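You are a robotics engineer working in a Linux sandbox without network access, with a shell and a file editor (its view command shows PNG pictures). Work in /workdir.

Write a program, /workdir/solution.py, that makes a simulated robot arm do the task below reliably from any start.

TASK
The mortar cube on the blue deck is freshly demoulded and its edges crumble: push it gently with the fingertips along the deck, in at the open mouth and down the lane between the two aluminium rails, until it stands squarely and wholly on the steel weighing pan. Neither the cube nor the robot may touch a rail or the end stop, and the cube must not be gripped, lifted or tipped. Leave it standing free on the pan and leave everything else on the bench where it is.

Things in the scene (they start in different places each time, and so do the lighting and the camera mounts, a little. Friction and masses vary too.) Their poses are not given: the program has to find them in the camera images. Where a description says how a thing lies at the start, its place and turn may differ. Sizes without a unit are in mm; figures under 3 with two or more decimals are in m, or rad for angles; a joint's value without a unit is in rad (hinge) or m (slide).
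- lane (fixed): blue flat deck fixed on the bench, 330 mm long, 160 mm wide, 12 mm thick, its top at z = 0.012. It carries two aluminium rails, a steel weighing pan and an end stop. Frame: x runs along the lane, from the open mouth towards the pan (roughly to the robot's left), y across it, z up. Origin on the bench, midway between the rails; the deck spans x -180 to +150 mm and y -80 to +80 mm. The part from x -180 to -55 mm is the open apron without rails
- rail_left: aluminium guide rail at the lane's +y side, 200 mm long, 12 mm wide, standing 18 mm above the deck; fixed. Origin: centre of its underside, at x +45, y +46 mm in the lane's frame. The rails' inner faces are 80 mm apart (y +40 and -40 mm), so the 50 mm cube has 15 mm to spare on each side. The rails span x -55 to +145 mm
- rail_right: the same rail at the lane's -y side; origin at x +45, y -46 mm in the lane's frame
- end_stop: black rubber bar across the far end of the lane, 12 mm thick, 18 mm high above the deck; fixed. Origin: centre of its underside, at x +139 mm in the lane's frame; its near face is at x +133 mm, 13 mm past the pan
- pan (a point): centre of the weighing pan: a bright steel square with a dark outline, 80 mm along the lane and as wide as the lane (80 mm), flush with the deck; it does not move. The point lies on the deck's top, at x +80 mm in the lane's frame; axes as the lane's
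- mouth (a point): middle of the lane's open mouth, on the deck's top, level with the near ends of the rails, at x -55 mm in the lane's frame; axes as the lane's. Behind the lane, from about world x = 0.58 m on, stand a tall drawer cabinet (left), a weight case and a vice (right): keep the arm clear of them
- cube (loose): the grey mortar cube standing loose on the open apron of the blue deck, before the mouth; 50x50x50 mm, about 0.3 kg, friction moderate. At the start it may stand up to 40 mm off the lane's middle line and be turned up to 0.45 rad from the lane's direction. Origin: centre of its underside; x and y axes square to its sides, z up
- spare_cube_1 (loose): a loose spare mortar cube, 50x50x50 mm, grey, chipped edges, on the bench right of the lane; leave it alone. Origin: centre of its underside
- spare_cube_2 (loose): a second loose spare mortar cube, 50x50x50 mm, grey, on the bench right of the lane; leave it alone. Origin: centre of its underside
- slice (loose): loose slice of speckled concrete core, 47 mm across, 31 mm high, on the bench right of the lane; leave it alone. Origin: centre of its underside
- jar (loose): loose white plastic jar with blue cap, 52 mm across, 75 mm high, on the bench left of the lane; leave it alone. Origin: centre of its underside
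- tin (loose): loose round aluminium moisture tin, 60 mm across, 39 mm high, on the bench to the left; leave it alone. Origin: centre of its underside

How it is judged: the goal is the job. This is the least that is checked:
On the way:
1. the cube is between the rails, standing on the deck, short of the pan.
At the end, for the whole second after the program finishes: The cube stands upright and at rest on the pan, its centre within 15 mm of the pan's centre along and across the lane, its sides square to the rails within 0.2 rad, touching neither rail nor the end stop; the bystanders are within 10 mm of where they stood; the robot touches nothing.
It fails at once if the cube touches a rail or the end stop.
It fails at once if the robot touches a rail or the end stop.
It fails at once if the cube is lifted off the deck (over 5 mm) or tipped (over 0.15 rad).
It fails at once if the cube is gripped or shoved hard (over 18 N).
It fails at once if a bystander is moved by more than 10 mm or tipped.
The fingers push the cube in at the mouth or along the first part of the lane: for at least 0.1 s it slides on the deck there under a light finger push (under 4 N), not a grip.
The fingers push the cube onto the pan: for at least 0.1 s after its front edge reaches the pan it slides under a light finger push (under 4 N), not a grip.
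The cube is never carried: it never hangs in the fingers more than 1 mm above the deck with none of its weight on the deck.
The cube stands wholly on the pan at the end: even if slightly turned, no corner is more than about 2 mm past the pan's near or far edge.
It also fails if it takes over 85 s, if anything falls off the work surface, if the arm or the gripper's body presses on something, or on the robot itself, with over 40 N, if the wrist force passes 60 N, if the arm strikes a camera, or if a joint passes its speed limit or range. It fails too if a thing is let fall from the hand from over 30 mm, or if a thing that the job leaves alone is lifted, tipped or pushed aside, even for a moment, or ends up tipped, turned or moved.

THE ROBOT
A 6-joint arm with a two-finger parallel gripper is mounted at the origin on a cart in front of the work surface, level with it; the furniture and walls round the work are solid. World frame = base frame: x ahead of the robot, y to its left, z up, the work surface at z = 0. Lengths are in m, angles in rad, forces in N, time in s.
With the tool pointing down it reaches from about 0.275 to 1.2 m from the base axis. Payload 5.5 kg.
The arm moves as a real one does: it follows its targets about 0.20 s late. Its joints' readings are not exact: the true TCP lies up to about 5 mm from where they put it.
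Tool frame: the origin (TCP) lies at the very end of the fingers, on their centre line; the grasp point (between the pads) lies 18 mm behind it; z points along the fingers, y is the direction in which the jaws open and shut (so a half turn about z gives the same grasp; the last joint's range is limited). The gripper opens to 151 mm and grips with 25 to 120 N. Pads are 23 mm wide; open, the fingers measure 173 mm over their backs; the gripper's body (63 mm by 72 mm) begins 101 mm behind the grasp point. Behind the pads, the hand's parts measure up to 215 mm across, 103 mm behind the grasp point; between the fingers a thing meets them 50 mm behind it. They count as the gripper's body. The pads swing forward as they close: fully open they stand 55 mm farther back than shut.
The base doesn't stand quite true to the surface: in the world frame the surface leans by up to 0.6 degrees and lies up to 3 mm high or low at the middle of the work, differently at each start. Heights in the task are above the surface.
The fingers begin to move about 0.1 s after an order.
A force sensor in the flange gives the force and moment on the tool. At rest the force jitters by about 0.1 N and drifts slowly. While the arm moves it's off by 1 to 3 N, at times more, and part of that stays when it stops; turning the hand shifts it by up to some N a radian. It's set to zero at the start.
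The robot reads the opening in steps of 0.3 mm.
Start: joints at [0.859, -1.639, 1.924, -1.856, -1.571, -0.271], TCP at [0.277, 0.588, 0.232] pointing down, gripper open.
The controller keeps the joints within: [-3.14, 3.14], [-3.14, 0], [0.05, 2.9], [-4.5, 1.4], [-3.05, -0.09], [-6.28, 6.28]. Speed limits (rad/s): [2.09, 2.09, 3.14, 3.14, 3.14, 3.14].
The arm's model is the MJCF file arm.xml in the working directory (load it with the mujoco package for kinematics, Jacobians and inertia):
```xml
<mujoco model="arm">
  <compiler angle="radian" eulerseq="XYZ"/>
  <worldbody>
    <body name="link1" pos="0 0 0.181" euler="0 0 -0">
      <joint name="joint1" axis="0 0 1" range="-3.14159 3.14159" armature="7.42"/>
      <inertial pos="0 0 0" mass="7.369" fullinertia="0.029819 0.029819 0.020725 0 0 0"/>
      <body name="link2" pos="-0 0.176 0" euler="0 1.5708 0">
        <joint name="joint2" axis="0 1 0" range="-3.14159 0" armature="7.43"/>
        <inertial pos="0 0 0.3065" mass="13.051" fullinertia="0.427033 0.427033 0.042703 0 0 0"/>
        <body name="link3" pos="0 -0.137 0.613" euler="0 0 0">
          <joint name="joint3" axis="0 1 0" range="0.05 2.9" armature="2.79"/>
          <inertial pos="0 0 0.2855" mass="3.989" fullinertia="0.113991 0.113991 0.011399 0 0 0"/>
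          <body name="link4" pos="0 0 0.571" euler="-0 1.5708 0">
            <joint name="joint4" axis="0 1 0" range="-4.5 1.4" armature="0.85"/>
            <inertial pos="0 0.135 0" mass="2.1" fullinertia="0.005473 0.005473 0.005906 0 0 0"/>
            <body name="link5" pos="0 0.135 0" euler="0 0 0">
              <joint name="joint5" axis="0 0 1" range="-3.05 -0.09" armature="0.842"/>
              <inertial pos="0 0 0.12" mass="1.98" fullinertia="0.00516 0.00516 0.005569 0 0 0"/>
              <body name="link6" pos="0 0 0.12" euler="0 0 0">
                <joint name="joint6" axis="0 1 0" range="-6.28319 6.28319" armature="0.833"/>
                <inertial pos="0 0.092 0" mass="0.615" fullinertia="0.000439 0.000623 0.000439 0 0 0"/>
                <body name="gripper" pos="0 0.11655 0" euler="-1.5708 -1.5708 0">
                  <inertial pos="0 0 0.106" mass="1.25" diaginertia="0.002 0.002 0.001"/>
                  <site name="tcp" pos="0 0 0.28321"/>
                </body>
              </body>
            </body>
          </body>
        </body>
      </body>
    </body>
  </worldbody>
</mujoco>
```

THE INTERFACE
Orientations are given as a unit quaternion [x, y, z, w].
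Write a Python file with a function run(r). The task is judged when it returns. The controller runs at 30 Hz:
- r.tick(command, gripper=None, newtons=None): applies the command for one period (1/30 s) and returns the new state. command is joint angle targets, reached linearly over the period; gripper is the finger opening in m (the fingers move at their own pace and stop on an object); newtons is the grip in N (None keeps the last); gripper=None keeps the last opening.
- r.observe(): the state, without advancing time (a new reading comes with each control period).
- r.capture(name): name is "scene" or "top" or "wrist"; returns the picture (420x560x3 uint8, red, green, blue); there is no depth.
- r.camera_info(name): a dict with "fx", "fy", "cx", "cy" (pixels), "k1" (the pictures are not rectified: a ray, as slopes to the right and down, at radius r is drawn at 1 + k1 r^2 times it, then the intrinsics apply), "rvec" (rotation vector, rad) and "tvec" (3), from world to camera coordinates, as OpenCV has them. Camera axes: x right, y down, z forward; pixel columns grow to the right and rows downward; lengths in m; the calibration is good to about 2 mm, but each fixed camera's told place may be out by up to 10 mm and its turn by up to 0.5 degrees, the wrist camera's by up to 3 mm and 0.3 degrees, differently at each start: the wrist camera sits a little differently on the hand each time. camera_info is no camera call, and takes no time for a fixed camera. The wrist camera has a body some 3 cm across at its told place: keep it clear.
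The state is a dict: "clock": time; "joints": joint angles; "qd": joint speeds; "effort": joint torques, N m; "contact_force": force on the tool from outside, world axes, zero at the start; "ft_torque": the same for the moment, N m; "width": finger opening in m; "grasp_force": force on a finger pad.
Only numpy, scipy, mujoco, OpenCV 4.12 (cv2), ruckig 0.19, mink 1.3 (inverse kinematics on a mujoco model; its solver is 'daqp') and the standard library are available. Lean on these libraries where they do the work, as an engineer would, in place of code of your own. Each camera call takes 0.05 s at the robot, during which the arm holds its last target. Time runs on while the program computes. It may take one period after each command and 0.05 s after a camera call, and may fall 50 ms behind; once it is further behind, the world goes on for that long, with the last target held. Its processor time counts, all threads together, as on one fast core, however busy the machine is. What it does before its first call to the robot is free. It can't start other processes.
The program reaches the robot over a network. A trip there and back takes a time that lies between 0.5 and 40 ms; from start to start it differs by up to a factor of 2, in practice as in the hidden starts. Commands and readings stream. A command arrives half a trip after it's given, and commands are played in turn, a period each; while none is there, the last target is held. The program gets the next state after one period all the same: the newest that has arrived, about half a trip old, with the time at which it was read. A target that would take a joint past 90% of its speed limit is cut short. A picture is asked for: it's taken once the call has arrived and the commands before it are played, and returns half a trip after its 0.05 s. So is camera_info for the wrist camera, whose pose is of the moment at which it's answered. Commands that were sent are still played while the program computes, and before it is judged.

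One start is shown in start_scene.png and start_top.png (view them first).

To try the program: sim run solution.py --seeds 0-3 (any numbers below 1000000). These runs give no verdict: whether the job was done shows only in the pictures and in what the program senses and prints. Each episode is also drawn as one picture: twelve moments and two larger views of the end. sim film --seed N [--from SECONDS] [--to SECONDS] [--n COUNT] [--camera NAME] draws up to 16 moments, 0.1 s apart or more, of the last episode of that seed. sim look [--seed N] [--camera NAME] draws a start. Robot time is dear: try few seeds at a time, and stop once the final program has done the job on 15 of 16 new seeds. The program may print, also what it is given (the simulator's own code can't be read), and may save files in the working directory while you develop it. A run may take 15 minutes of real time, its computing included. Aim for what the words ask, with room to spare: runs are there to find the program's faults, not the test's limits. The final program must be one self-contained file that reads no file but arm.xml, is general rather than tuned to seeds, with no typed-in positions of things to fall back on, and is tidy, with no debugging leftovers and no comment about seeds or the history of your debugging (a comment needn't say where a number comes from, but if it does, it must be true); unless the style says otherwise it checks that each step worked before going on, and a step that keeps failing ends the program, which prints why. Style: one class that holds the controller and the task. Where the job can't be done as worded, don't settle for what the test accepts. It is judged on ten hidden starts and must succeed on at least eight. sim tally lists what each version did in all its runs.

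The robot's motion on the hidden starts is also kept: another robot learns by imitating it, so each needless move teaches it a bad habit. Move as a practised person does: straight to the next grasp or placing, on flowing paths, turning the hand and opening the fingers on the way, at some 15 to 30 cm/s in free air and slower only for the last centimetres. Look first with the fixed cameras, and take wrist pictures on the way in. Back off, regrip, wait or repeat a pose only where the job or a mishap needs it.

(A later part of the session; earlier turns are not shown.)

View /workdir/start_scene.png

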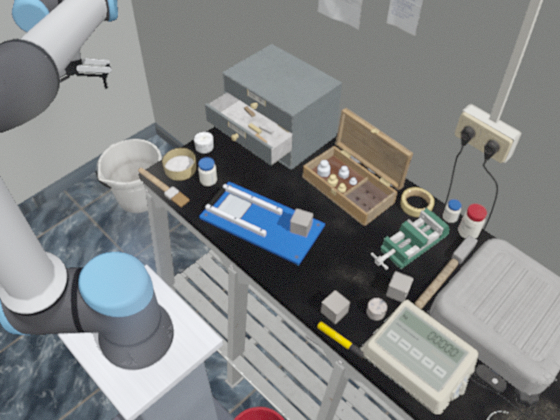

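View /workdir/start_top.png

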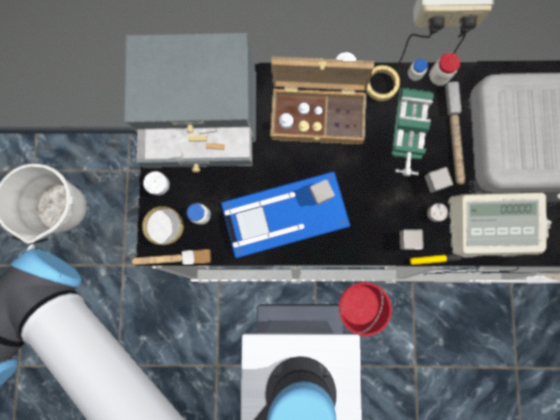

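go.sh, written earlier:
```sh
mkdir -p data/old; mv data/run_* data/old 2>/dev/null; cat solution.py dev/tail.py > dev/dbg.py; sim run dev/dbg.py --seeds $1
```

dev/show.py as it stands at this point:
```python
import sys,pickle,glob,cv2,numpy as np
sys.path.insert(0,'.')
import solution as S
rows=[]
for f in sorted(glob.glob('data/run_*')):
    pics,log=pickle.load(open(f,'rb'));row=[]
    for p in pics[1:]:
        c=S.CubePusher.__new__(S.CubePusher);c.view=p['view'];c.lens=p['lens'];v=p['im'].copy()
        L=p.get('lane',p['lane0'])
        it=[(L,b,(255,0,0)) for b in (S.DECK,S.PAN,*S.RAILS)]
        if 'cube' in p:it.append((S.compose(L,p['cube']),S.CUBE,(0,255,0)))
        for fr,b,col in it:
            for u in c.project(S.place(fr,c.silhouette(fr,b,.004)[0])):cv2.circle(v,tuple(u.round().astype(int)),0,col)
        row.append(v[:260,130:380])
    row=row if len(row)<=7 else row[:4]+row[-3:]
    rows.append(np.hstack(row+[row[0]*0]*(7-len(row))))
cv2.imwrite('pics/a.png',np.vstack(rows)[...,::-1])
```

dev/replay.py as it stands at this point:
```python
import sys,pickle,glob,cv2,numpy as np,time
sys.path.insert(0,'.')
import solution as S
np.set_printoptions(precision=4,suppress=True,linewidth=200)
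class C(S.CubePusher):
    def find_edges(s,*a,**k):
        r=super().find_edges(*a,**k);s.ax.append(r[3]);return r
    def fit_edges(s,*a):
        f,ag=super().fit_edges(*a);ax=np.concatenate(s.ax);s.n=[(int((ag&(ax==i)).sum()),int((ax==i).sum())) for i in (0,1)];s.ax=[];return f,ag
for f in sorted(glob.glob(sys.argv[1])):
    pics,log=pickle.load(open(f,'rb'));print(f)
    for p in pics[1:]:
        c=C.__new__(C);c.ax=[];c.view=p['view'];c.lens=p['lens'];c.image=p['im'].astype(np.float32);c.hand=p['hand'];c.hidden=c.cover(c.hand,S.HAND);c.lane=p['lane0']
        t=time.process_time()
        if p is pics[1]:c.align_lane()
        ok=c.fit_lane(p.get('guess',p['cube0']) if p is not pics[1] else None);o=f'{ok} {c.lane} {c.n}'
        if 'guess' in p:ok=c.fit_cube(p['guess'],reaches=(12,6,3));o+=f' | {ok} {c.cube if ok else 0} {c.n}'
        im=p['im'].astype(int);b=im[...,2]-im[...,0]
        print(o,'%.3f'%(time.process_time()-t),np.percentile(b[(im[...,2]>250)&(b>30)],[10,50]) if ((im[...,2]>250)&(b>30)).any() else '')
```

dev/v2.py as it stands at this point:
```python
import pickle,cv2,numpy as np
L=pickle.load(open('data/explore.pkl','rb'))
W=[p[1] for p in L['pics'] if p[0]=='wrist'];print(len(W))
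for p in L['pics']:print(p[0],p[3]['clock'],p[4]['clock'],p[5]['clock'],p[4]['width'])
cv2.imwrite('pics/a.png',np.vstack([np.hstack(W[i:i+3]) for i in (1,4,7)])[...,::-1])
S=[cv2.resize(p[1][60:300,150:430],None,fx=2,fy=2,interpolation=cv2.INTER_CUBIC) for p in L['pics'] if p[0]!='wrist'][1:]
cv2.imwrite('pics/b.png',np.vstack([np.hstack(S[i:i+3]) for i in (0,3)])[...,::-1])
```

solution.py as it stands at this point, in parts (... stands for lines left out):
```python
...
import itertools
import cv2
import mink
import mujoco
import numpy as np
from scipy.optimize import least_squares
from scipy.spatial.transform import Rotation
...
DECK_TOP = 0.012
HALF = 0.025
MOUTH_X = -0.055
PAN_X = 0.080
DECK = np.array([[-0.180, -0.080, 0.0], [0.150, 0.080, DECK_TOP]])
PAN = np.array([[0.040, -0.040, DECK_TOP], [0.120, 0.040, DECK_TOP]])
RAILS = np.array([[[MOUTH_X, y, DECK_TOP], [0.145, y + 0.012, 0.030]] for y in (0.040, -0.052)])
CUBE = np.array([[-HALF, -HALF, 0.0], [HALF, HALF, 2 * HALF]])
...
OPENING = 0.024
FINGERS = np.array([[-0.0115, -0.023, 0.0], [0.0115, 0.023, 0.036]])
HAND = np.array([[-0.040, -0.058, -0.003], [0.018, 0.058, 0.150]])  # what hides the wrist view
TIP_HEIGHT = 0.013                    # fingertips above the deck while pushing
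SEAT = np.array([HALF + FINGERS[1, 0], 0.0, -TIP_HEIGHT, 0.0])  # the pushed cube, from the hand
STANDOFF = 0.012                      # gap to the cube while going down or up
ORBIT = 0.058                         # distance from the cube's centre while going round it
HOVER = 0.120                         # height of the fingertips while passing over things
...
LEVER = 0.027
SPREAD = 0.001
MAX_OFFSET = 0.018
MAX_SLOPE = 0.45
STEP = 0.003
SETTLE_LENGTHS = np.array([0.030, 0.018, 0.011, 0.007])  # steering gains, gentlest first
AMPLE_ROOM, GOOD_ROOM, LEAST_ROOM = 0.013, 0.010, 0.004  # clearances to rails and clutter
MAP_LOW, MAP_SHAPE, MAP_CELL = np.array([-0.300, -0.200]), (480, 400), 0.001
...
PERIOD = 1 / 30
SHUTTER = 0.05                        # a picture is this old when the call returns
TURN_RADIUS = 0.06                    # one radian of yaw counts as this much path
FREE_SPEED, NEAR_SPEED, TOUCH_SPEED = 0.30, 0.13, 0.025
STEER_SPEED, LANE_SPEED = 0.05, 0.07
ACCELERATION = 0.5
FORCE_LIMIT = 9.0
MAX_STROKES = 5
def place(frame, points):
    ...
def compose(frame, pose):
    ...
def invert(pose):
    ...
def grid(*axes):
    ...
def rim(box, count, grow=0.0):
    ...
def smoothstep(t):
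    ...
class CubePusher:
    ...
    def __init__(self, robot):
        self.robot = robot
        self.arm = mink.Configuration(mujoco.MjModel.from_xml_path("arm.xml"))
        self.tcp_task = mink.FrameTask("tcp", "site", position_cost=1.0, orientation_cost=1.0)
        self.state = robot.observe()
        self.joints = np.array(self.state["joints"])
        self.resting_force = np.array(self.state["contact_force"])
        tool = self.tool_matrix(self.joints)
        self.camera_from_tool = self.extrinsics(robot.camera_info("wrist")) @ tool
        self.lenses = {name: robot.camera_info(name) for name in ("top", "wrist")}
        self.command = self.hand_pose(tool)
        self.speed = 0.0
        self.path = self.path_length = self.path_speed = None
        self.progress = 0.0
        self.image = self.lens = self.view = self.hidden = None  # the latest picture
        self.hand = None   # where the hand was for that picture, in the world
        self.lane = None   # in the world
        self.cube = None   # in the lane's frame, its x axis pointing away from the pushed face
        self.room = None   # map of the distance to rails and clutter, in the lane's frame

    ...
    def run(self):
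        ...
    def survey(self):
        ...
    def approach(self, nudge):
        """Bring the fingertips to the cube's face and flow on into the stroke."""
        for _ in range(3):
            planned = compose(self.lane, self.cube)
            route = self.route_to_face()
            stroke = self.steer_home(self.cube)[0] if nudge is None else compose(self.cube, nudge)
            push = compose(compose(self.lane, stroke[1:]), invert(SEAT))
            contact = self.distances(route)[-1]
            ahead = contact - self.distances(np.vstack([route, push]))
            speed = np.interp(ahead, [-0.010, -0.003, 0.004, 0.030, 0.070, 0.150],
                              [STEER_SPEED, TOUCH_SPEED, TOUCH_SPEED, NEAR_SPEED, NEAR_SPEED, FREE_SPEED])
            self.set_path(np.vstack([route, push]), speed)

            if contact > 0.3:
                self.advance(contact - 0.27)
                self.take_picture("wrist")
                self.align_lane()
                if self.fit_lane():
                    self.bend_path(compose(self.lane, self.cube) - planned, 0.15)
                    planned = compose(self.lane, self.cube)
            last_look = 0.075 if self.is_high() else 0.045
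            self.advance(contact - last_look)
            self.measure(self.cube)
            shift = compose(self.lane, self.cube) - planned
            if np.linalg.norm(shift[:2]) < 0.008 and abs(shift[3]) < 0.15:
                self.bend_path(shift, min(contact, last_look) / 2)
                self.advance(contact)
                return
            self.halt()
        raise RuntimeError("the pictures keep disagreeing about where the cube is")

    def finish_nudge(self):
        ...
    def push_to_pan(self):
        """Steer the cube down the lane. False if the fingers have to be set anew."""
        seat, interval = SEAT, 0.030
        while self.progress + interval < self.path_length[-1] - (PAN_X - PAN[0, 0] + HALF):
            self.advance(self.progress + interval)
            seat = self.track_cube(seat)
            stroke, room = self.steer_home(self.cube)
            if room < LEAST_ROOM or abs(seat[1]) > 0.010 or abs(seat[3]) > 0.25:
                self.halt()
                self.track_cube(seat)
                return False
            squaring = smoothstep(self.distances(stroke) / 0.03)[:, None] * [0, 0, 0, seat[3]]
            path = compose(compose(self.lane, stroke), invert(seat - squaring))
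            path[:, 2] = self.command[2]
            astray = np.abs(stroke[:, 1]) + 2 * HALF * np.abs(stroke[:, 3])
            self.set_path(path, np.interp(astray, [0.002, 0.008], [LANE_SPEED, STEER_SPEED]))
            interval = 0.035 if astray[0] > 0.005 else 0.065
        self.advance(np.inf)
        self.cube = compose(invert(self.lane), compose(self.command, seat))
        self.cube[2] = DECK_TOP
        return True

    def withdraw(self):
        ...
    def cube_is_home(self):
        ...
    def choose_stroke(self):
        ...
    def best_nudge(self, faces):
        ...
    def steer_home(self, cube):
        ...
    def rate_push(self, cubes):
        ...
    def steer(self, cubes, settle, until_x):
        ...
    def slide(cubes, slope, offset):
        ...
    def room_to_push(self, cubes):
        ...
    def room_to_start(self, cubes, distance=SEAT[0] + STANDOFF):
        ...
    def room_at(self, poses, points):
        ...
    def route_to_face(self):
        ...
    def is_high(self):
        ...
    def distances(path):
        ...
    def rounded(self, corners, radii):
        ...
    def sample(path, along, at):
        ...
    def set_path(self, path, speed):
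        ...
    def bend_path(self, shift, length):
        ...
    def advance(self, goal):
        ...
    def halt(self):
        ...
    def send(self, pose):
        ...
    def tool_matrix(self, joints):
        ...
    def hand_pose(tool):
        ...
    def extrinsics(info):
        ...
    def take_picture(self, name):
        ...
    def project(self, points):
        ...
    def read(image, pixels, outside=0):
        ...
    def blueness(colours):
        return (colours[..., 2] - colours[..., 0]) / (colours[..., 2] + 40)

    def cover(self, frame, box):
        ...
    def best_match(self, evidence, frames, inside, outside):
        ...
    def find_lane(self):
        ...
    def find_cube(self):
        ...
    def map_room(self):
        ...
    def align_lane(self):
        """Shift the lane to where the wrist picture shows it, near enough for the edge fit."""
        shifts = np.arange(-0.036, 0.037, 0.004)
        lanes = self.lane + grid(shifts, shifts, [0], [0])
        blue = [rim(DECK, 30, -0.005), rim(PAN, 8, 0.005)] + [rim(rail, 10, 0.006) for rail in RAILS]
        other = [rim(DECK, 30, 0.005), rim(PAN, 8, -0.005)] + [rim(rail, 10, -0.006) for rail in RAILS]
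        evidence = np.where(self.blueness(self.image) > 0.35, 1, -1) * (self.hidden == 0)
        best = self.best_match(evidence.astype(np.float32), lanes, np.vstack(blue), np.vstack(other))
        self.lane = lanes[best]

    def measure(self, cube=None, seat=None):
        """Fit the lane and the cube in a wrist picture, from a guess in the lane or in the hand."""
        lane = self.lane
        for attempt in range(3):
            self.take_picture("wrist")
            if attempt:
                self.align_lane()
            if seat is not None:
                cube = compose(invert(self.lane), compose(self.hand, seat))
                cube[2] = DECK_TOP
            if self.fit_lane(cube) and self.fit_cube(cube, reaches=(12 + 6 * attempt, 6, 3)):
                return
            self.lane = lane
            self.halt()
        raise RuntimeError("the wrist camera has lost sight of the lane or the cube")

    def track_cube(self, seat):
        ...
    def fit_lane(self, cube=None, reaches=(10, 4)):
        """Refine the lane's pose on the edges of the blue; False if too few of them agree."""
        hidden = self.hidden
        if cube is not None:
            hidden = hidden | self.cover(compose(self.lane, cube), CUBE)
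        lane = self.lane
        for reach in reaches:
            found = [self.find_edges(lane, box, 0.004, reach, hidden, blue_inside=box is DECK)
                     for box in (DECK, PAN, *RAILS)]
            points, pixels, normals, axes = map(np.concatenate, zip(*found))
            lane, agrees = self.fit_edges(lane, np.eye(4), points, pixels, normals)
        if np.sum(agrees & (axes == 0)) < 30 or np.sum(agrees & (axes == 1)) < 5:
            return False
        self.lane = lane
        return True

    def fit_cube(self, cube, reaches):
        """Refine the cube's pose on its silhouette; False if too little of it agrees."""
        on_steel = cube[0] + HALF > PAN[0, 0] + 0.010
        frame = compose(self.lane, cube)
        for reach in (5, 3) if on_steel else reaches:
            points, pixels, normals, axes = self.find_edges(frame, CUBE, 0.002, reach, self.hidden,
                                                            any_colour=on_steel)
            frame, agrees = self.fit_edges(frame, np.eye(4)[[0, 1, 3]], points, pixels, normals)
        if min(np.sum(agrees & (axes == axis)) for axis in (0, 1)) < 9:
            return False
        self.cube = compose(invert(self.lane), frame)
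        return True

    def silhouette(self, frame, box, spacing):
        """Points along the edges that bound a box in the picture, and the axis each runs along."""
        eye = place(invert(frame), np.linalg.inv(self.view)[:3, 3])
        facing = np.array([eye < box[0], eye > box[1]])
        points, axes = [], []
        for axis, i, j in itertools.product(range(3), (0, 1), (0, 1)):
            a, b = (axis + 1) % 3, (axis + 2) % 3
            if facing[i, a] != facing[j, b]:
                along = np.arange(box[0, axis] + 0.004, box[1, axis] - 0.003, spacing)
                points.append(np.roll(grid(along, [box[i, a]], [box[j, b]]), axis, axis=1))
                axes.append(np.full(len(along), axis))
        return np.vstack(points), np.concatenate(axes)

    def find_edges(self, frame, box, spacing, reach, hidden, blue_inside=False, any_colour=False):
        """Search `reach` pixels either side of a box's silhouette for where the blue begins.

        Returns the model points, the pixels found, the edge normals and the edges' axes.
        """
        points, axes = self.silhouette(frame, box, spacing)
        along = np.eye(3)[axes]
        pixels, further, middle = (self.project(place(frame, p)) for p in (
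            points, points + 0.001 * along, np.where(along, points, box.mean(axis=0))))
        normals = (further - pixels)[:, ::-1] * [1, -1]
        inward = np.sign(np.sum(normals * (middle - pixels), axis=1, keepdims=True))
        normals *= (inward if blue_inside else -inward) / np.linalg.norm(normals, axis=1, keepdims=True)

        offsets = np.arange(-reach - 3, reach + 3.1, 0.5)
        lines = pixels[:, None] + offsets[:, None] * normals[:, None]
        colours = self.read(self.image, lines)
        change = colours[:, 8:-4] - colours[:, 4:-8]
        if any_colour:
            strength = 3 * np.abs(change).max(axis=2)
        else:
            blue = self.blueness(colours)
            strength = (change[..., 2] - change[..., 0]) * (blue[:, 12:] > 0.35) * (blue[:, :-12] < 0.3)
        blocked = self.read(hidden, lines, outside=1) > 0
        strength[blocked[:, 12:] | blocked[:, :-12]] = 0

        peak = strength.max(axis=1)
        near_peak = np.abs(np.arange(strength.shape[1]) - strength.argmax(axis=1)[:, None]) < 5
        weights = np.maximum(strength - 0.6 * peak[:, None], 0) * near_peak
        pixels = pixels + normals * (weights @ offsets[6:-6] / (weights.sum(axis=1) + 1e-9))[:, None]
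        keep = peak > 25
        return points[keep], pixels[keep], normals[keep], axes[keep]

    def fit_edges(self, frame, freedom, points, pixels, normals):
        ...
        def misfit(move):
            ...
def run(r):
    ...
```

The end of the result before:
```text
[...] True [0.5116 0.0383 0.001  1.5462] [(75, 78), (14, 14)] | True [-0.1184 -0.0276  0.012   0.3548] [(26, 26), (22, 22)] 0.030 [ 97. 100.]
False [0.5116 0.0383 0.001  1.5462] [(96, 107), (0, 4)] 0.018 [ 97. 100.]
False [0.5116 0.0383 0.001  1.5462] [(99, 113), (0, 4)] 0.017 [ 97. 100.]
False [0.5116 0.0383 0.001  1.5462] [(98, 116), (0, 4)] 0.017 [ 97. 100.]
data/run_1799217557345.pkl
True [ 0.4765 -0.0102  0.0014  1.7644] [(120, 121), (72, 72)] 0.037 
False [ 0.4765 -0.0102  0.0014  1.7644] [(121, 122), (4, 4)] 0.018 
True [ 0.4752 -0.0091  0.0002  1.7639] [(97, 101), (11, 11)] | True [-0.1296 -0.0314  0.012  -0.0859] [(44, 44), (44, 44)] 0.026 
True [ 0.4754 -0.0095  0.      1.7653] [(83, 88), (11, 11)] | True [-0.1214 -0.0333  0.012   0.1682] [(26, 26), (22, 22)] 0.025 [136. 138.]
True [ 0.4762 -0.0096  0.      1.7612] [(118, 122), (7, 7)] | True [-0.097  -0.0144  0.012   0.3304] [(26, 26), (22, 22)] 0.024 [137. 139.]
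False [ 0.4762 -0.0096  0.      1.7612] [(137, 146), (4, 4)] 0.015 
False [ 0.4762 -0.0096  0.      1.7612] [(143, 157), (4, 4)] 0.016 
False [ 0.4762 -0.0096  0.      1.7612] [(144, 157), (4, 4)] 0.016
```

```bash
cd /workdir; python - <<'E'
s=open('solution.py').read()
s=s.replace("""        return (colours[..., 2] - colours[..., 0]) / (colours[..., 2] + 40)
""","""        \"\"\"Above 0.35 on the deck, be it shaded or over-exposed; near 0 on grey and black.\"\"\"
        return (colours[..., 2] - colours[..., 0]) / (np.minimum(colours[..., 2], 120) + 40)
""")
s=s.replace("""                along = np.arange(box[0, axis] + 0.004, box[1, axis] - 0.003, spacing)
""","""                low, high = box[:, axis] + [0.003, -0.003]
                along = np.linspace(low, high, max(4, round((high - low) / spacing)))
""")
s=s.replace("""        if np.sum(agrees & (axes == 0)) < 30 or np.sum(agrees & (axes == 1)) < 5:
            return False
        self.lane = lane
""","""        lengthwise, crosswise = (np.sum(agrees & (axes == axis)) for axis in (0, 1))
        if lengthwise < 30 or (crosswise < 5 and not self.lane_settled):
            return False
        self.lane, self.lane_settled = lane, self.hand is not None
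""")
s=s.replace("""        self.cube = None   # in""","""        self.lane_settled = False  # whether the wrist camera has confirmed it
        self.cube = None   # in""")
s=s.replace("""            if attempt:
                self.align_lane()""","""            if not self.lane_settled:
                self.align_lane()""")
s=s.replace("""            self.lane = lane
            self.halt()""","""            self.lane, self.lane_settled = lane, False
            self.halt()""")
s=s.replace("""                self.align_lane()
                if self.fit_lane():""","""                if not self.lane_settled:
                    self.align_lane()
                if self.fit_lane():""")
open('solution.py','w').write(s)
E
sed -i 's/c.ax=\[\];c.view/c.ax=[];c.lane_settled=p is not pics[1];c.view/' dev/replay.py
OMP_NUM_THREADS=1 python dev/replay.py 'data/run_*'; OMP_NUM_THREADS=1 python dev/offline.py | cut -c1-150 | head -40
```

```bash
cd /workdir; sh dev/go.sh 7,19,25; python dev/show.py
```

View /workdir/pics/a.png

```text
data/run_1799217552974.pkl
True [0.5141 0.036  0.0033 1.5469] [(162, 162), (82, 82)] 0.039 [152.2 153. ]
True [0.5114 0.0372 0.0005 1.5468] [(94, 99), (30, 30)] | True [-0.1331 -0.04    0.012   0.2005] [(44, 44), (41, 44)] 0.024 [136. 138.]
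True [0.5114 0.0384 0.0011 1.5474] [(83, 88), (18, 18)] | True [-0.1185 -0.0276  0.012   0.3534] [(26, 26), (22, 22)] 0.025 [ 97. 100.]
True [0.5122 0.0385 0.0014 1.542 ] [(110, 121), (8, 8)] 0.014 [ 97. 100.]
True [0.5121 0.0382 0.0016 1.5455] [(113, 127), (8, 8)] 0.014 [ 97. 100.]
True [0.5121 0.0383 0.0016 1.5454] [(114, 128), (8, 8)] 0.013 [ 97. 100.]
data/run_1799217557345.pkl
True [ 0.4765 -0.0102  0.0014  1.7646] [(119, 119), (73, 73)] 0.029 
True [ 0.4753 -0.0096 -0.0002  1.7637] [(119, 120), (8, 8)] 0.013 
True [ 0.4752 -0.0092  0.0002  1.7639] [(98, 101), (15, 15)] | True [-0.1295 -0.0314  0.012  -0.086 ] [(44, 44), (44, 44)] 0.021 
True [ 0.4754 -0.0095  0.      1.7649] [(83, 88), (15, 15)] | True [-0.1213 -0.0334  0.012   0.1682] [(26, 26), (22, 22)] 0.021 [136. 138.]
True [ 0.4763 -0.0096  0.      1.761 ] [(116, 121), (11, 11)] | True [-0.097  -0.0144  0.012   0.33  ] [(26, 26), (22, 22)] 0.021 [137. 139.]
True [ 0.4757 -0.0096  0.0001  1.7651] [(134, 144), (8, 8)] 0.014 
True [ 0.4757 -0.0094  0.      1.7639] [(141, 155), (8, 8)] 0.014 
True [ 0.4757 -0.0094  0.      1.7638] [(141, 155), (8, 8)] 0.014 
4 [0.469 0.09  0.    1.497] [-0.133  0.021  0.012 -0.759] room 0.0140 start 0.0713 None 0.10 0.00 0.004
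5 [ 0.56  -0.03   0.     1.567] [-0.107  0.001  0.012 -0.871] room 0.0000 start 0.0580 [-0.095 -0.009  0.012 -1.232] 0.10 0.03 0.000
6 [0.488 0.004 0.    1.569] [-0.132  0.017  0.012 -1.004] room 0.0130 start 0.0784 None 0.09 0.00 0.004
7 [0.513 0.063 0.    1.544] [-0.132 -0.04   0.012  0.184] room 0.0136 start 0.1006 None 0.09 0.00 0.004
8 [0.46  0.001 0.    1.778] [-0.129 -0.033  0.012 -0.087] room 0.0124 start 0.0826 None 0.09 0.00 0.004
9 [ 0.479 -0.001  0.     1.737] [-0.127 -0.018  0.012 -0.018] room 0.0130 start 0.1023 None 0.09 0.00 0.004
10 [0.488 0.034 0.    1.524] [-0.111 -0.004  0.012 -0.078] room 0.0130 start 0.0928 None 0.10 0.00 0.003
11 [ 0.518 -0.088  0.     1.441] [-0.118  0.017  0.012 -1.089] room 0.0000 start 0.0600 [-0.106 -0.002  0.012 -1.595] 0.09 0.04 0.000
12 [ 0.535 -0.065  0.     1.481] [-0.12  -0.032  0.012  0.272] room 0.0132 start 0.0117 None 0.09 0.00 0.003
13 [0.52  0.037 0.    1.561] [-0.129  0.014  0.012 -0.009] room 0.0140 start 0.1110 None 0.09 0.00 0.004
14 [0.448 0.05  0.    1.806] [-0.118  0.03   0.012 -0.246] room 0.0132 start 0.0934 None 0.09 0.00 0.003
15 [ 0.459 -0.048  0.     1.464] [-0.119 -0.039  0.012  0.196] room 0.0108 start 0.0819 None 0.09 0.00 0.004
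16 [ 0.466 -0.115  0.     1.581] [-0.13  -0.025  0.012  1.258] room 0.0136 start 0.0372 None 0.09 0.00 0.004
17 [0.527 0.022 0.    1.604] [-0.127 -0.002  0.012 -0.239] room 0.0130 start 0.1026 None 0.09 0.00 0.004
18 [0.442 0.043 0.    1.479] [-0.136 -0.033  0.012  0.209] room 0.0130 start 0.1123 None 0.09 0.00 0.004
19 [0.472 0.032 0.    1.482] [-0.124  0.033  0.012 -1.262] room 0.0130 start 0.0377 None 0.09 0.00 0.004
20 [0.523 0.063 0.    1.665] [-0.135 -0.032  0.012  0.044] room 0.0140 start 0.0652 None 0.07 0.00 0.003
21 [0.475 0.001 0.    1.449] [-0.128  0.017  0.012 -0.66 ] room 0.0140 start 0.0808 None 0.09 0.00 0.003
22 [ 0.499 -0.048  0.     1.685] [-0.136 -0.02   0.012 -0.333] room 0.0132 start 0.0269 None 0.09 0.00 0.004
23 [0.482 0.082 0.    1.455] [-0.13   0.023  0.012 -1.153] room 0.0130 start 0.0490 None 0.09 0.00 0.004
24 [0.482 0.038 0.    1.641] [-0.123 -0.017  0.012  0.006] room 0.0130 start 0.1050 None 0.10 0.00 0.003
25 [0.479 0.035 0.    1.564] [-0.113 -0.003  0.012  0.778] room 0.0000 start 0.0680 [-0.1    0.006  0.012  1.14 ] 0.10 0.04 0.000
26 [0.524 0.076 0.    1.726] [-0.129 -0.025  0.012  1.142] room 0.0130 start 0.0320 None 0.09 0.00 0.004
27 [0.474 0.065 0.    1.547] [-0.12   0.023  0.012  0.135] room 0.0103 start 0.0913 None 0.09 0.00 0.003
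28 [ 0.466 -0.027  0.     1.474] [-0.126  0.016  0.012 -1.066] room 0.0126 start 0.0408 None 0.09 0.00 0.004
29 [ 0.476 -0.016  0.     1.543] [-0.129 -0.027  0.012  0.028] room 0.0140 start 0.0533 None 0.09 0.00 0.004
30 [0.475 0.004 0.    1.658] [-0.117  0.003  0.012  0.122] room 0.0130 start 0.0440 None 0.09 0.00 0.003
31 [0.503 0.002 0.    1.624] [-0.138 -0.04   0.012 -0.091] room 0.0133 start 0.0301 None 0.09 0.00 0.004
32 [0.504 0.029 0.    1.569] [-0.115  0.023  0.012 -0.871] room 0.0139 start 0.0675 None 0.09 0.00 0.004
33 [0.469 0.046 0.    1.547] [-0.126  0.023  0.012 -0.917] room 0.0140 start 0.0763 None 0.09 0.00 0.004
34 [ 0.511 -0.039  0.     1.727] [-0.128  0.012  0.012  0.458] room 0.0117 start 0.0617 None 0.10 0.00 0.004
35 [ 0.466 -0.088  0.     1.81 ] [-0.127 -0.031  0.012  0.624] room 0.0140 start 0.0141 None 0.09 0.00 0.004
```

```text
seed 7: ran (11.29 s)
  peaks (forces smoothed over 0.04 s; joint_speed as a share of its limit): {'wrist_N': 3.66, 'joint_speed': 0.31}
  printed:
     lane True [0.5128 0.0427 0.0107 1.5443]
     top cube True [-0.1319 -0.0398  0.012   0.1943]
     choose [-0.1319 -0.0398  0.012   0.1943] None [0.0143]
     lane True [0.5141 0.036  0.0033 1.5466]
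     t3.50 True lane [0.5114 0.0372 0.0005 1.547 ] cube [-0.1331 -0.0399  0.2014] seat [ 0.0366  0.0006 -0.0997  0.0176] room 0.0495 g0.00
     t5.25 True lane [0.5116 0.0384 0.0011 1.5466] cube [-0.1173 -0.0264  0.3614] seat [ 0.0361 -0.0004 -0.0126  0.021 ] room 0.0300 g0.36
     t6.03 True lane [0.5122 0.0385 0.0014 1.5426] cube [-0.0958 -0.0086  0.192 ] seat [ 0.0361 -0.0004 -0.0122  0.0184] room 0.0163 g0.37
     t6.78 True lane [0.5122 0.039  0.0019 1.5446] cube [-0.0644 -0.0025  0.0754] seat [ 0.0362 -0.0004 -0.0118  0.0195] room 0.0133 g0.41
     t7.83 True lane [0.5127 0.0386 0.0018 1.5449] cube [-0.0002  0.0001  0.025 ] seat [ 0.0361 -0.0004 -0.0118  0.0174] room 0.0140 g0.41
     t9.91 True lane [0.513  0.0383 0.0026 1.5445] cube [ 0.0769  0.0039 -0.0181] seat [ 0.0554  0.0035 -0.0777 -0.018 ] room 0.0110 g0.00
    cube -3.1 mm along and +3.9 mm across from the pan's centre, turned -0.018 rad
     gaps [0.12 0.12 0.12 0.12 0.12 0.11] max pad force 0.61
seed 19: ran (11.73 s)
  peaks (forces smoothed over 0.04 s; joint_speed as a share of its limit): {'wrist_N': 2.21, 'joint_speed': 0.4}
  printed:
     lane True [0.4886 0.04   0.0008 1.4779]
     top cube True [-0.1242  0.0338  0.012   0.3152]
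     choose [-0.1242  0.0338  0.012  -1.2556] None [0.015]
     lane True [0.4829 0.0251 0.0015 1.4675]
     t3.25 True lane [0.4825 0.0262 0.0009 1.4706] cube [-0.1259  0.0348 -1.248 ] seat [ 0.0463 -0.0112 -0.0957 -0.0035] room 0.0434 g0.00
     t4.92 True lane [0.4818 0.0269 0.0013 1.4739] cube [-0.1252  0.0258 -0.975 ] seat [ 0.0365  0.0009 -0.0126  0.0265] room 0.0417 g0.31
     t5.70 True lane [ 0.4811  0.0265 -0.0001  1.4814] cube [-0.1186  0.013  -0.5822] seat [ 0.0364  0.0011 -0.0141  0.0153] room 0.0352 g0.35
     t6.47 True lane [ 0.4817  0.0258 -0.0001  1.4794] cube [-0.0969  0.0049 -0.2142] seat [ 0.0363  0.0011 -0.0141  0.0131] room 0.0200 g0.44
     t7.19 True lane [ 0.4824  0.0256 -0.0001  1.4736] cube [-0.0664  0.0017 -0.0443] seat [ 0.0363  0.0011 -0.0141  0.0136] room 0.0140 g0.45
     t8.20 True lane [ 0.4828  0.0267 -0.0002  1.4722] cube [-0.0032  0.0005  0.0072] seat [ 0.0363  0.0011 -0.0142  0.011 ] room 0.0140 g0.45
     t10.35 True lane [0.4826 0.0253 0.0014 1.4714] cube [ 0.079   0.0006 -0.0075] seat [ 0.0566  0.0021 -0.0792 -0.0071] room 0.0140 g0.00
    cube -1.0 mm along and +0.6 mm across from the pan's centre, turned -0.007 rad
     gaps [0.11 0.11 0.11 0.11 0.12 0.11 0.12] max pad force 0.52
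seed 25: ran (13.32 s)
  peaks (forces smoothed over 0.04 s; joint_speed as a share of its limit): {'wrist_N': 2.19, 'joint_speed': 0.56}
  printed:
     lane True [ 0.4707  0.0206 -0.0018  1.6007]
     top cube True [-0.1112 -0.004   0.012  -0.7949]
     choose [-0.1112 -0.004   0.012   0.7759] [-0.0941  0.0099  0.012   1.2824] [0.0042]
     lane True [0.4797 0.0184 0.0012 1.5996]
     t3.42 True lane [0.479  0.0176 0.0018 1.6009] cube [-0.1115 -0.004   0.7742] seat [ 0.0372  0.0078 -0.0963  0.0204] room 0.0403 g0.00
     t5.63 True lane [0.4808 0.0186 0.0007 1.6009] cube [-0.0967  0.0099  1.2754] seat [ 0.0356  0.0003 -0.0142  0.0248] room 0.0170 g0.24
     choose [-0.0958  0.0109  0.012  -0.2654] None [0.0139]
     t6.78 True lane [0.4796 0.0183 0.0009 1.5844] cube [-0.0964  0.0109 -0.2929] seat [ 0.057   0.0026 -0.0128 -0.6466] room 0.0156 g0.00
     t8.33 True lane [0.4779 0.0196 0.0013 1.5993] cube [-0.0823  0.0063 -0.1331] seat [ 0.0354  0.0036 -0.0127  0.0142] room 0.0120 g0.22
     t9.05 True lane [0.4784 0.0199 0.0012 1.5981] cube [-0.0502  0.0026 -0.0337] seat [ 0.0354  0.0036 -0.0127  0.0119] room 0.0120 g0.23
     t11.93 True lane [0.4788 0.0189 0.0019 1.5987] cube [ 0.0793  0.0013 -0.0009] seat [ 0.0566  0.0049 -0.0793  0.0008] room 0.0140 g0.00
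    cube -0.7 mm along and +1.3 mm across from the pan's centre, turned -0.001 rad
     gaps [0.11 0.11 0.12 0.12 0.12 0.12] max pad force 0.44
seed 7 drawn, picture: /workdir/pics/film_10_7.png
seed 19 drawn, picture: /workdir/pics/film_10_19.png
seed 25 drawn, picture: /workdir/pics/film_10_25.png
3 run
```

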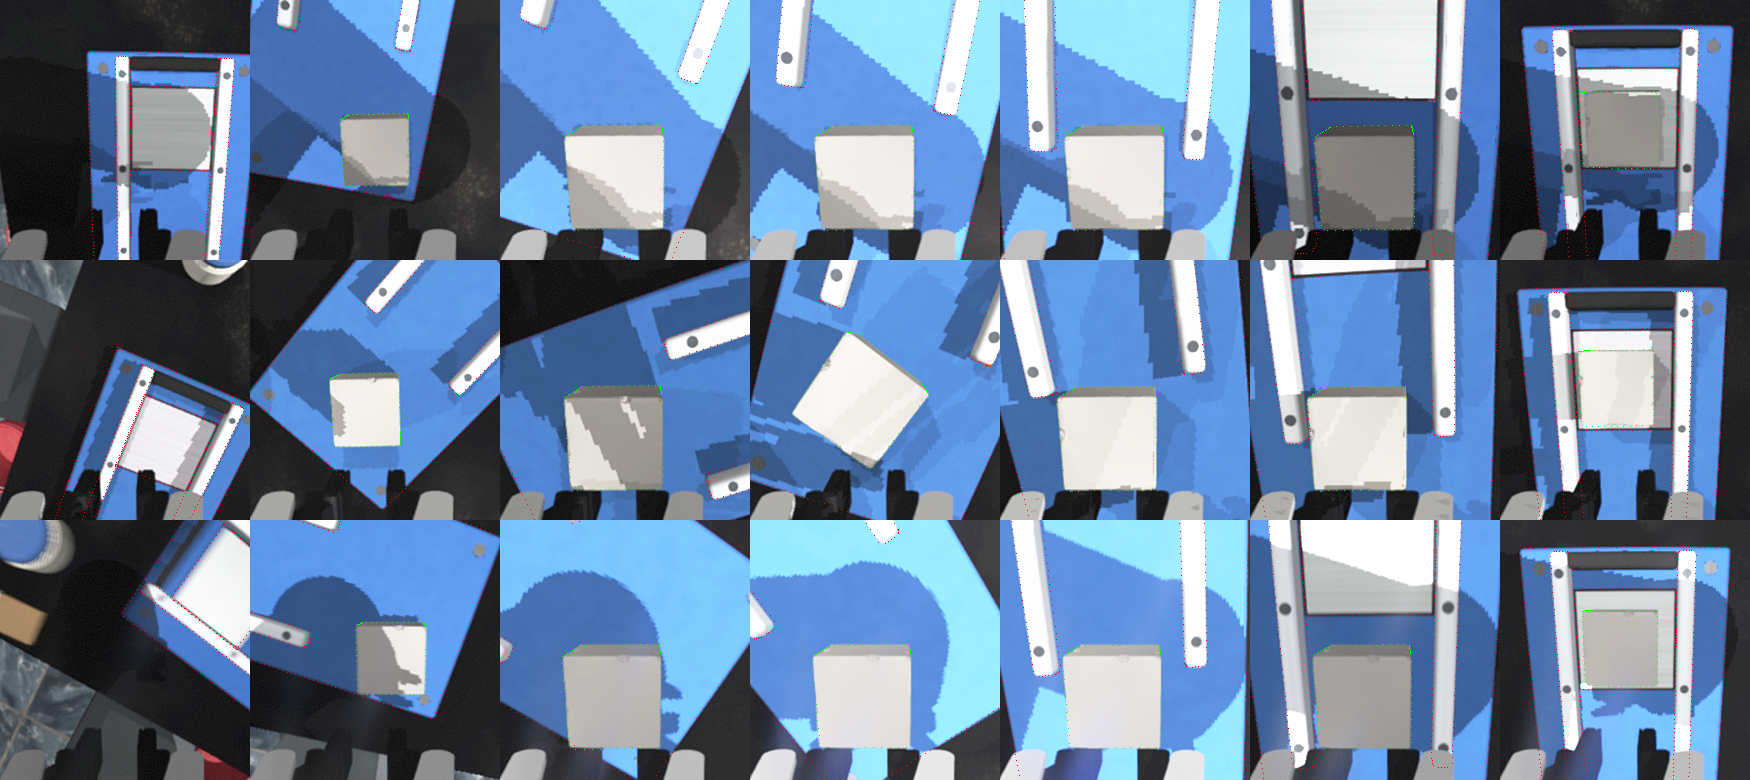

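```bash
cd /workdir; python - <<'E'
s=open('solution.py').read()
def rep(a,b):
    global s
    assert s.count(a)==1,a
    s=s.replace(a,b)
rep("""        frame = compose(self.lane, cube)
        for reach in (5, 3) if on_steel else reaches:
            points, pixels, normals, axes = self.find_edges(frame, CUBE, 0.002, reach, self.hidden,
                                                            any_colour=on_steel)
""","""        frame, hidden = compose(self.lane, cube), self.hidden
        if on_steel:  # grey on grey: keep the search short and off the pan's dark outline
            steel = self.cover(self.lane, PAN + [[0.004, 0.004, 0], [-0.004, -0.004, 0]])
            hidden, reaches = hidden | (steel == 0), [reach // 2 + 1 for reach in reaches]
        for reach in reaches:
            points, pixels, normals, axes = self.find_edges(frame, CUBE, 0.002, reach, hidden,
                                                            any_colour=on_steel)
""")
rep("strength = 3 * np.abs(change).max(axis=2)","strength = 3 * np.abs(change).max(axis=2)")
rep("""            squaring = smoothstep(self.distances(stroke) / 0.03)[:, None] * [0, 0, 0, seat[3]]
""","""            skew = seat[3] - np.clip(seat[3], -0.03, 0.03)  # any less is the camera's error
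            squaring = smoothstep(self.distances(stroke) / 0.03)[:, None] * [0, 0, 0, skew]
""")
rep("""            self.set_path(np.vstack([route, push]), speed)
""","""            high = self.is_high()
            self.set_path(np.vstack([route, push]), speed if high else np.minimum(speed, NEAR_SPEED))
""")
rep("contact - 0.27","contact - 0.23")
rep("- planned, 0.15)","- planned, 0.13)")
rep("last_look = 0.075 if self.is_high() else 0.045","last_look = 0.075 if high else 0.030")
open('solution.py','w').write(s)
E
OMP_NUM_THREADS=1 python dev/replay.py 'data/run_*' | grep -B1 -e data -e ' 0.07.. '
cat > dev/prof.py <<'E'
import sys,pickle,glob,cv2,numpy as np,mujoco
m=mujoco.MjModel.from_xml_path('arm.xml');d=mujoco.MjData(m)
def fk(q):d.qpos[:]=q;mujoco.mj_kinematics(m,d);return d.site_xpos[0].copy()
out=[]
for f in sorted(glob.glob('data/run_*')):
    pics,log=pickle.load(open(f,'rb'));t=np.array([l[1]['clock'] for l in log]);P=np.array([fk(l[1]['joints']) for l in log])
    v=np.linalg.norm(np.diff(P,axis=0),axis=1)/np.maximum(np.diff(t),1e-3);r=np.zeros(3);F=[]
    for l in log:e=l[1]['contact_force']-r;r=r+.03*e;F.append(np.linalg.norm(e))
    print('max guard force %.1f at %.1f'%(max(F),t[np.argmax(F)]))
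    im=np.full((330,1400,3),255,np.uint8)
    for y,c in((np.r_[0,v]*1000,(0,0,0)),(P[:,2]*1000,(255,0,0)),(np.array(F)*10,(0,0,255)),(np.array([l[0][3] for l in log])*100,(0,160,0)),(np.array([l[1]['grasp_force'] for l in log])*100,(200,0,200))):
        cv2.polylines(im,[np.c_[t*100,325-y].astype(np.int32)],False,c)
    out.append(im)
cv2.imwrite('pics/b.png',np.vstack(out[:5]))
E
python dev/prof.py
```

View /workdir/pics/b.png

View /workdir/pics/film_10_25.png

```text
data/run_1799217631370.pkl
--
True [0.5127 0.0386 0.0018 1.5449] [(134, 149), (18, 18)] | True [-0.0002  0.0001  0.012   0.025 ] [(26, 26), (22, 22)] 0.020 
True [0.513  0.0383 0.0026 1.5445] [(143, 143), (82, 82)] | True [ 0.0769  0.0009  0.012  -0.026 ] [(33, 43), (22, 22)] 0.022 
data/run_1799217633664.pkl
--
True [0.4788 0.0189 0.0019 1.5987] [(141, 141), (82, 82)] | True [0.0797 0.0012 0.012  0.0111] [(44, 44), (37, 41)] 0.024 
data/run_1799217633694.pkl
--
True [ 0.4828  0.0267 -0.0002  1.4722] [(136, 151), (18, 18)] | True [-0.0032  0.0005  0.012   0.0072] [(27, 27), (22, 22)] 0.023 [145. 148.]
True [0.4826 0.0253 0.0014 1.4714] [(142, 142), (82, 82)] | True [ 0.0793  0.0006  0.012  -0.0006] [(44, 44), (33, 33)] 0.022 [130. 134.]
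max guard force 3.8 at 1.9
max guard force 4.4 at 2.5
max guard force 3.5 at 1.4
```

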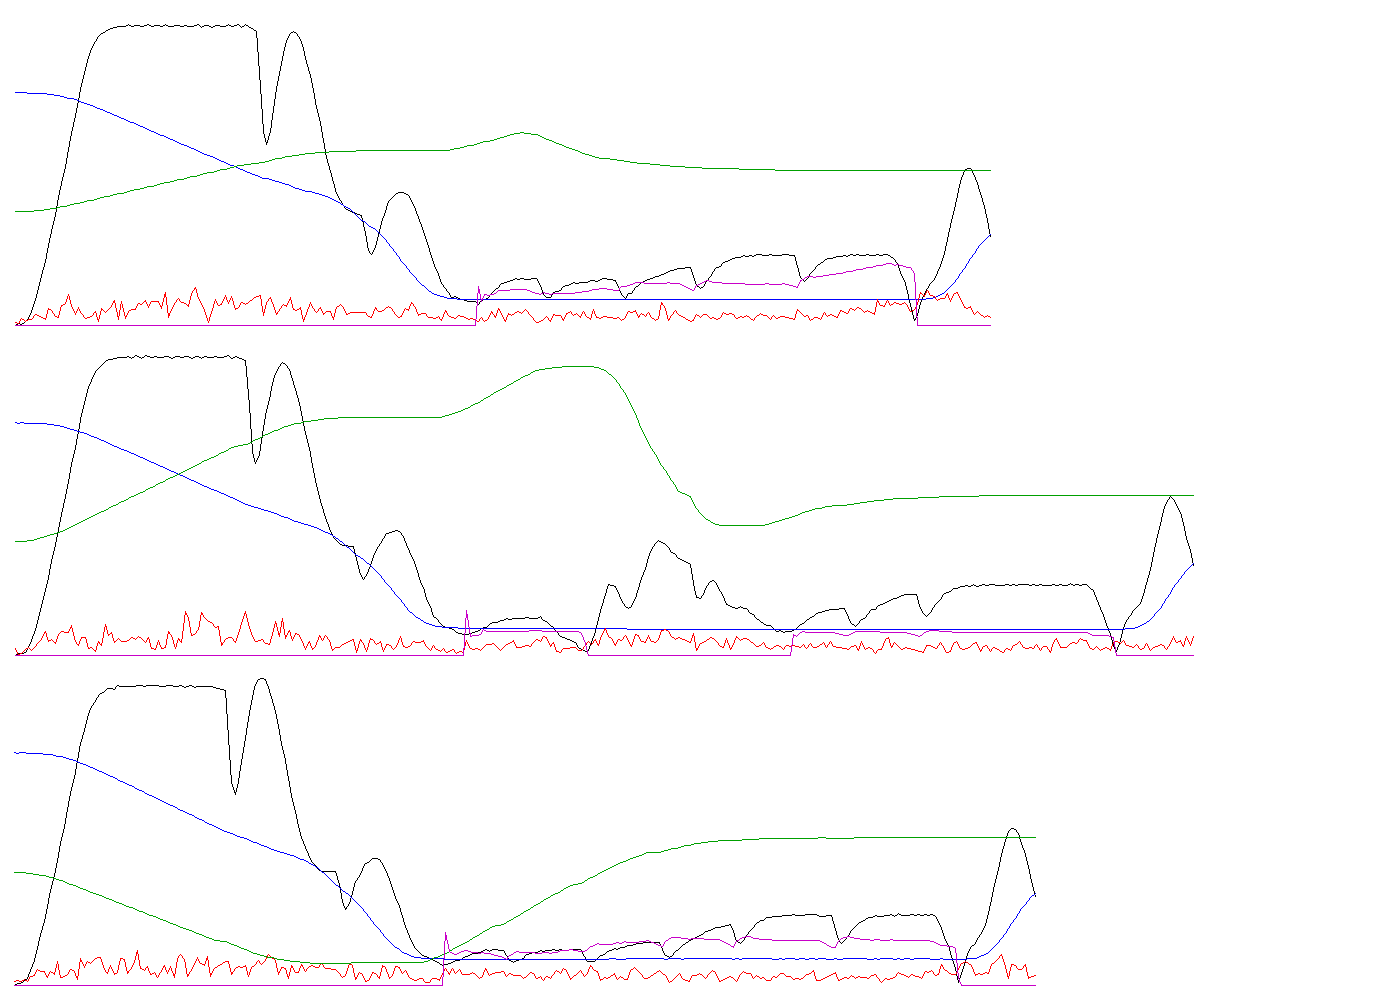

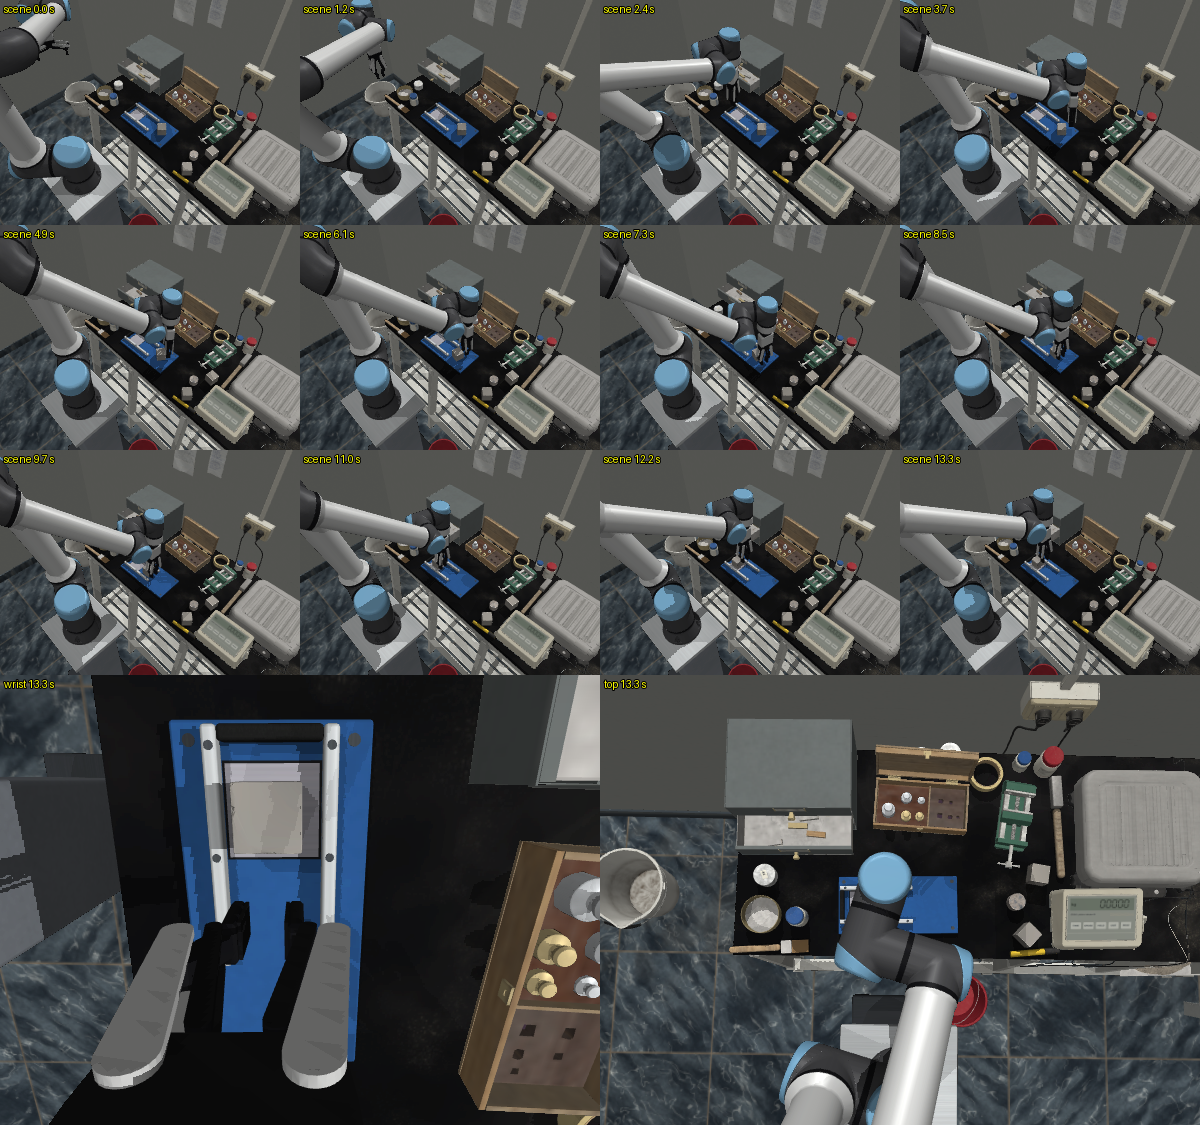

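```bash
cd /workdir; python - <<'E'
import pickle,glob,numpy as np,mujoco
np.set_printoptions(precision=2,suppress=True)
m=mujoco.MjModel.from_xml_path('arm.xml');d=mujoco.MjData(m)
def fk(q):d.qpos[:]=q;mujoco.mj_kinematics(m,d);return d.site_xpos[0].copy()
for f in sorted(glob.glob('data/run_*')):
    pics,log=pickle.load(open(f,'rb'));print(f)
    for k in range(125,len(log)-6,6):
        L=log[k:k+6];print('%.2f'%L[0][1]['clock'],'z %.2f'%(1000*np.mean([fk(l[1]['joints'])[2] for l in L])),np.mean([l[1]['contact_force'] for l in L],0),'%.2f'%np.mean([l[1]['grasp_force'] for l in L]))
E
```

```text
data/run_1799217631370.pkl
4.48 z 26.20 [-1.26  1.1  -0.17] 0.00
4.68 z 25.63 [-0.96  0.75  0.06] 0.15
4.88 z 25.64 [-0.79  0.24  0.67] 0.33
5.08 z 25.66 [-0.56  0.08  0.77] 0.35
5.37 z 25.63 [-0.85  0.81  0.42] 0.31
5.57 z 25.62 [-0.57  0.45 -0.25] 0.32
5.77 z 25.64 [-1.41  0.01  0.55] 0.34
5.97 z 25.65 [-0.9   0.36  0.47] 0.36
6.25 z 25.64 [-0.93 -0.26  1.16] 0.41
6.45 z 25.65 [-0.75 -0.11  1.33] 0.42
6.65 z 25.64 [-0.82 -0.36  0.9 ] 0.41
6.93 z 25.63 [-1.34 -0.2   1.09] 0.41
7.13 z 25.64 [-0.94 -0.38  1.3 ] 0.42
7.33 z 25.62 [-0.66 -0.23  0.55] 0.41
7.53 z 25.63 [-0.56  0.3   0.9 ] 0.41
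7.73 z 25.63 [-0.44  0.15  0.98] 0.40
8.01 z 25.65 [-1.06 -0.42  1.31] 0.47
8.21 z 25.67 [-0.7  -0.74  1.17] 0.50
8.41 z 25.72 [-1.09  0.06  2.31] 0.53
8.61 z 25.76 [-0.56 -0.66  2.59] 0.58
8.81 z 25.80 [-0.55 -0.64  3.47] 0.60
9.01 z 25.83 [-0.55  0.72  3.29] 0.47
9.21 z 26.71 [-0.73  0.88 -1.  ] 0.00
9.41 z 37.60 [-0.81  0.99 -1.3 ] 0.00
9.61 z 63.89 [-0.95  1.46 -0.14] 0.00
data/run_1799217633664.pkl
4.47 z 27.14 [ 0.45 -0.19  0.36] 0.00
4.67 z 26.92 [ 0.55 -0.89  0.48] 0.25
4.87 z 26.90 [ 0.67 -0.78  0.35] 0.23
5.07 z 26.90 [ 0.34 -0.85  0.76] 0.24
5.27 z 26.91 [ 1.38 -0.51 -0.03] 0.24
5.47 z 26.91 [ 1.1  -0.62  0.21] 0.24
5.75 z 26.88 [ 0.37 -0.15  0.52] 0.13
5.95 z 26.53 [-0.43  1.02 -0.07] 0.00
6.15 z 26.03 [1.05 0.99 0.2 ] 0.00
6.35 z 25.75 [ 1.32  0.12 -0.02] 0.00
6.55 z 25.73 [ 0.4  -1.6  -0.34] 0.00
6.75 z 25.74 [-0.37 -0.1   0.61] 0.00
7.03 z 25.84 [ 0.14 -0.82 -0.63] 0.00
7.23 z 25.93 [-0.48 -0.33  0.17] 0.00
7.43 z 25.95 [-0.68  0.4   0.09] 0.00
7.63 z 25.93 [-0.43  0.02 -0.32] 0.00
7.83 z 25.94 [-0.39 -0.5   0.4 ] 0.10
8.03 z 25.93 [ 0.02 -0.83  0.21] 0.23
8.23 z 25.93 [ 0.11 -0.41  0.27] 0.21
8.52 z 25.93 [-0.48 -0.72 -0.25] 0.23
8.72 z 25.93 [ 0.08 -0.85 -0.18] 0.23
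8.92 z 25.93 [ 0.31 -0.57 -0.12] 0.22
9.20 z 25.92 [ 0.1  -0.81 -0.42] 0.23
9.40 z 25.92 [-0.13 -0.87 -0.38] 0.23
9.60 z 25.92 [-0.64 -0.75 -0.31] 0.22
9.80 z 25.93 [-0.1  -0.65 -0.46] 0.22
10.00 z 25.93 [-0.01 -0.43 -0.49] 0.22
10.20 z 25.92 [ 0.31 -0.48 -0.51] 0.22
10.40 z 25.92 [-0.48 -0.98 -0.28] 0.22
10.60 z 25.92 [-0.33 -0.92  0.47] 0.22
10.80 z 25.92 [-0.2  -0.56  0.81] 0.21
11.00 z 25.92 [-0.29 -0.03 -0.09] 0.16
11.20 z 26.50 [ 0.02  0.37 -0.09] 0.00
11.40 z 35.03 [-0.09 -0.4  -0.22] 0.00
11.60 z 59.36 [0.14 0.27 0.48] 0.00
data/run_1799217633694.pkl
4.46 z 25.96 [-0.28  0.31  0.79] 0.36
4.66 z 25.93 [-0.45 -0.35  0.43] 0.33
4.86 z 25.94 [-0.5  -0.54 -0.15] 0.29
5.13 z 25.92 [-0.63 -0.5   0.31] 0.32
5.33 z 25.94 [-0.06 -0.72  0.26] 0.32
5.53 z 25.95 [-0.93 -0.44 -0.21] 0.34
5.81 z 25.96 [-1.26 -0.14  0.71] 0.37
6.01 z 25.99 [-0.47 -0.73 -0.33] 0.41
6.21 z 26.02 [-0.63 -1.25  0.44] 0.42
6.41 z 26.02 [-0.22 -0.7   0.56] 0.42
6.69 z 26.01 [-0.39 -0.82  0.65] 0.47
6.89 z 26.02 [-0.08 -0.88  0.59] 0.46
7.09 z 26.02 [-0.59 -0.53  0.79] 0.43
7.37 z 26.02 [-0.45 -1.29  1.04] 0.47
7.57 z 26.02 [-0.34 -1.02  0.33] 0.45
7.77 z 26.01 [-0.94 -1.42  0.35] 0.45
7.97 z 26.00 [-0.31 -1.28  1.02] 0.45
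8.17 z 26.00 [-0.65 -0.72  0.89] 0.42
8.45 z 26.02 [-0.24 -1.24  0.86] 0.47
8.65 z 26.00 [-0.72 -1.11  0.7 ] 0.45
8.85 z 26.00 [-0.77 -1.08  0.5 ] 0.45
9.05 z 26.00 [-1.22 -1.1   0.4 ] 0.45
9.25 z 26.00 [-0.84 -0.4   0.23] 0.42
9.45 z 25.98 [-0.01  0.36  0.28] 0.27
9.65 z 27.01 [-0.31  0.59 -0.49] 0.00
9.85 z 37.97 [-0.56  0.34 -1.59] 0.00
10.05 z 64.28 [-1.48 -0.08  0.17] 0.00
```

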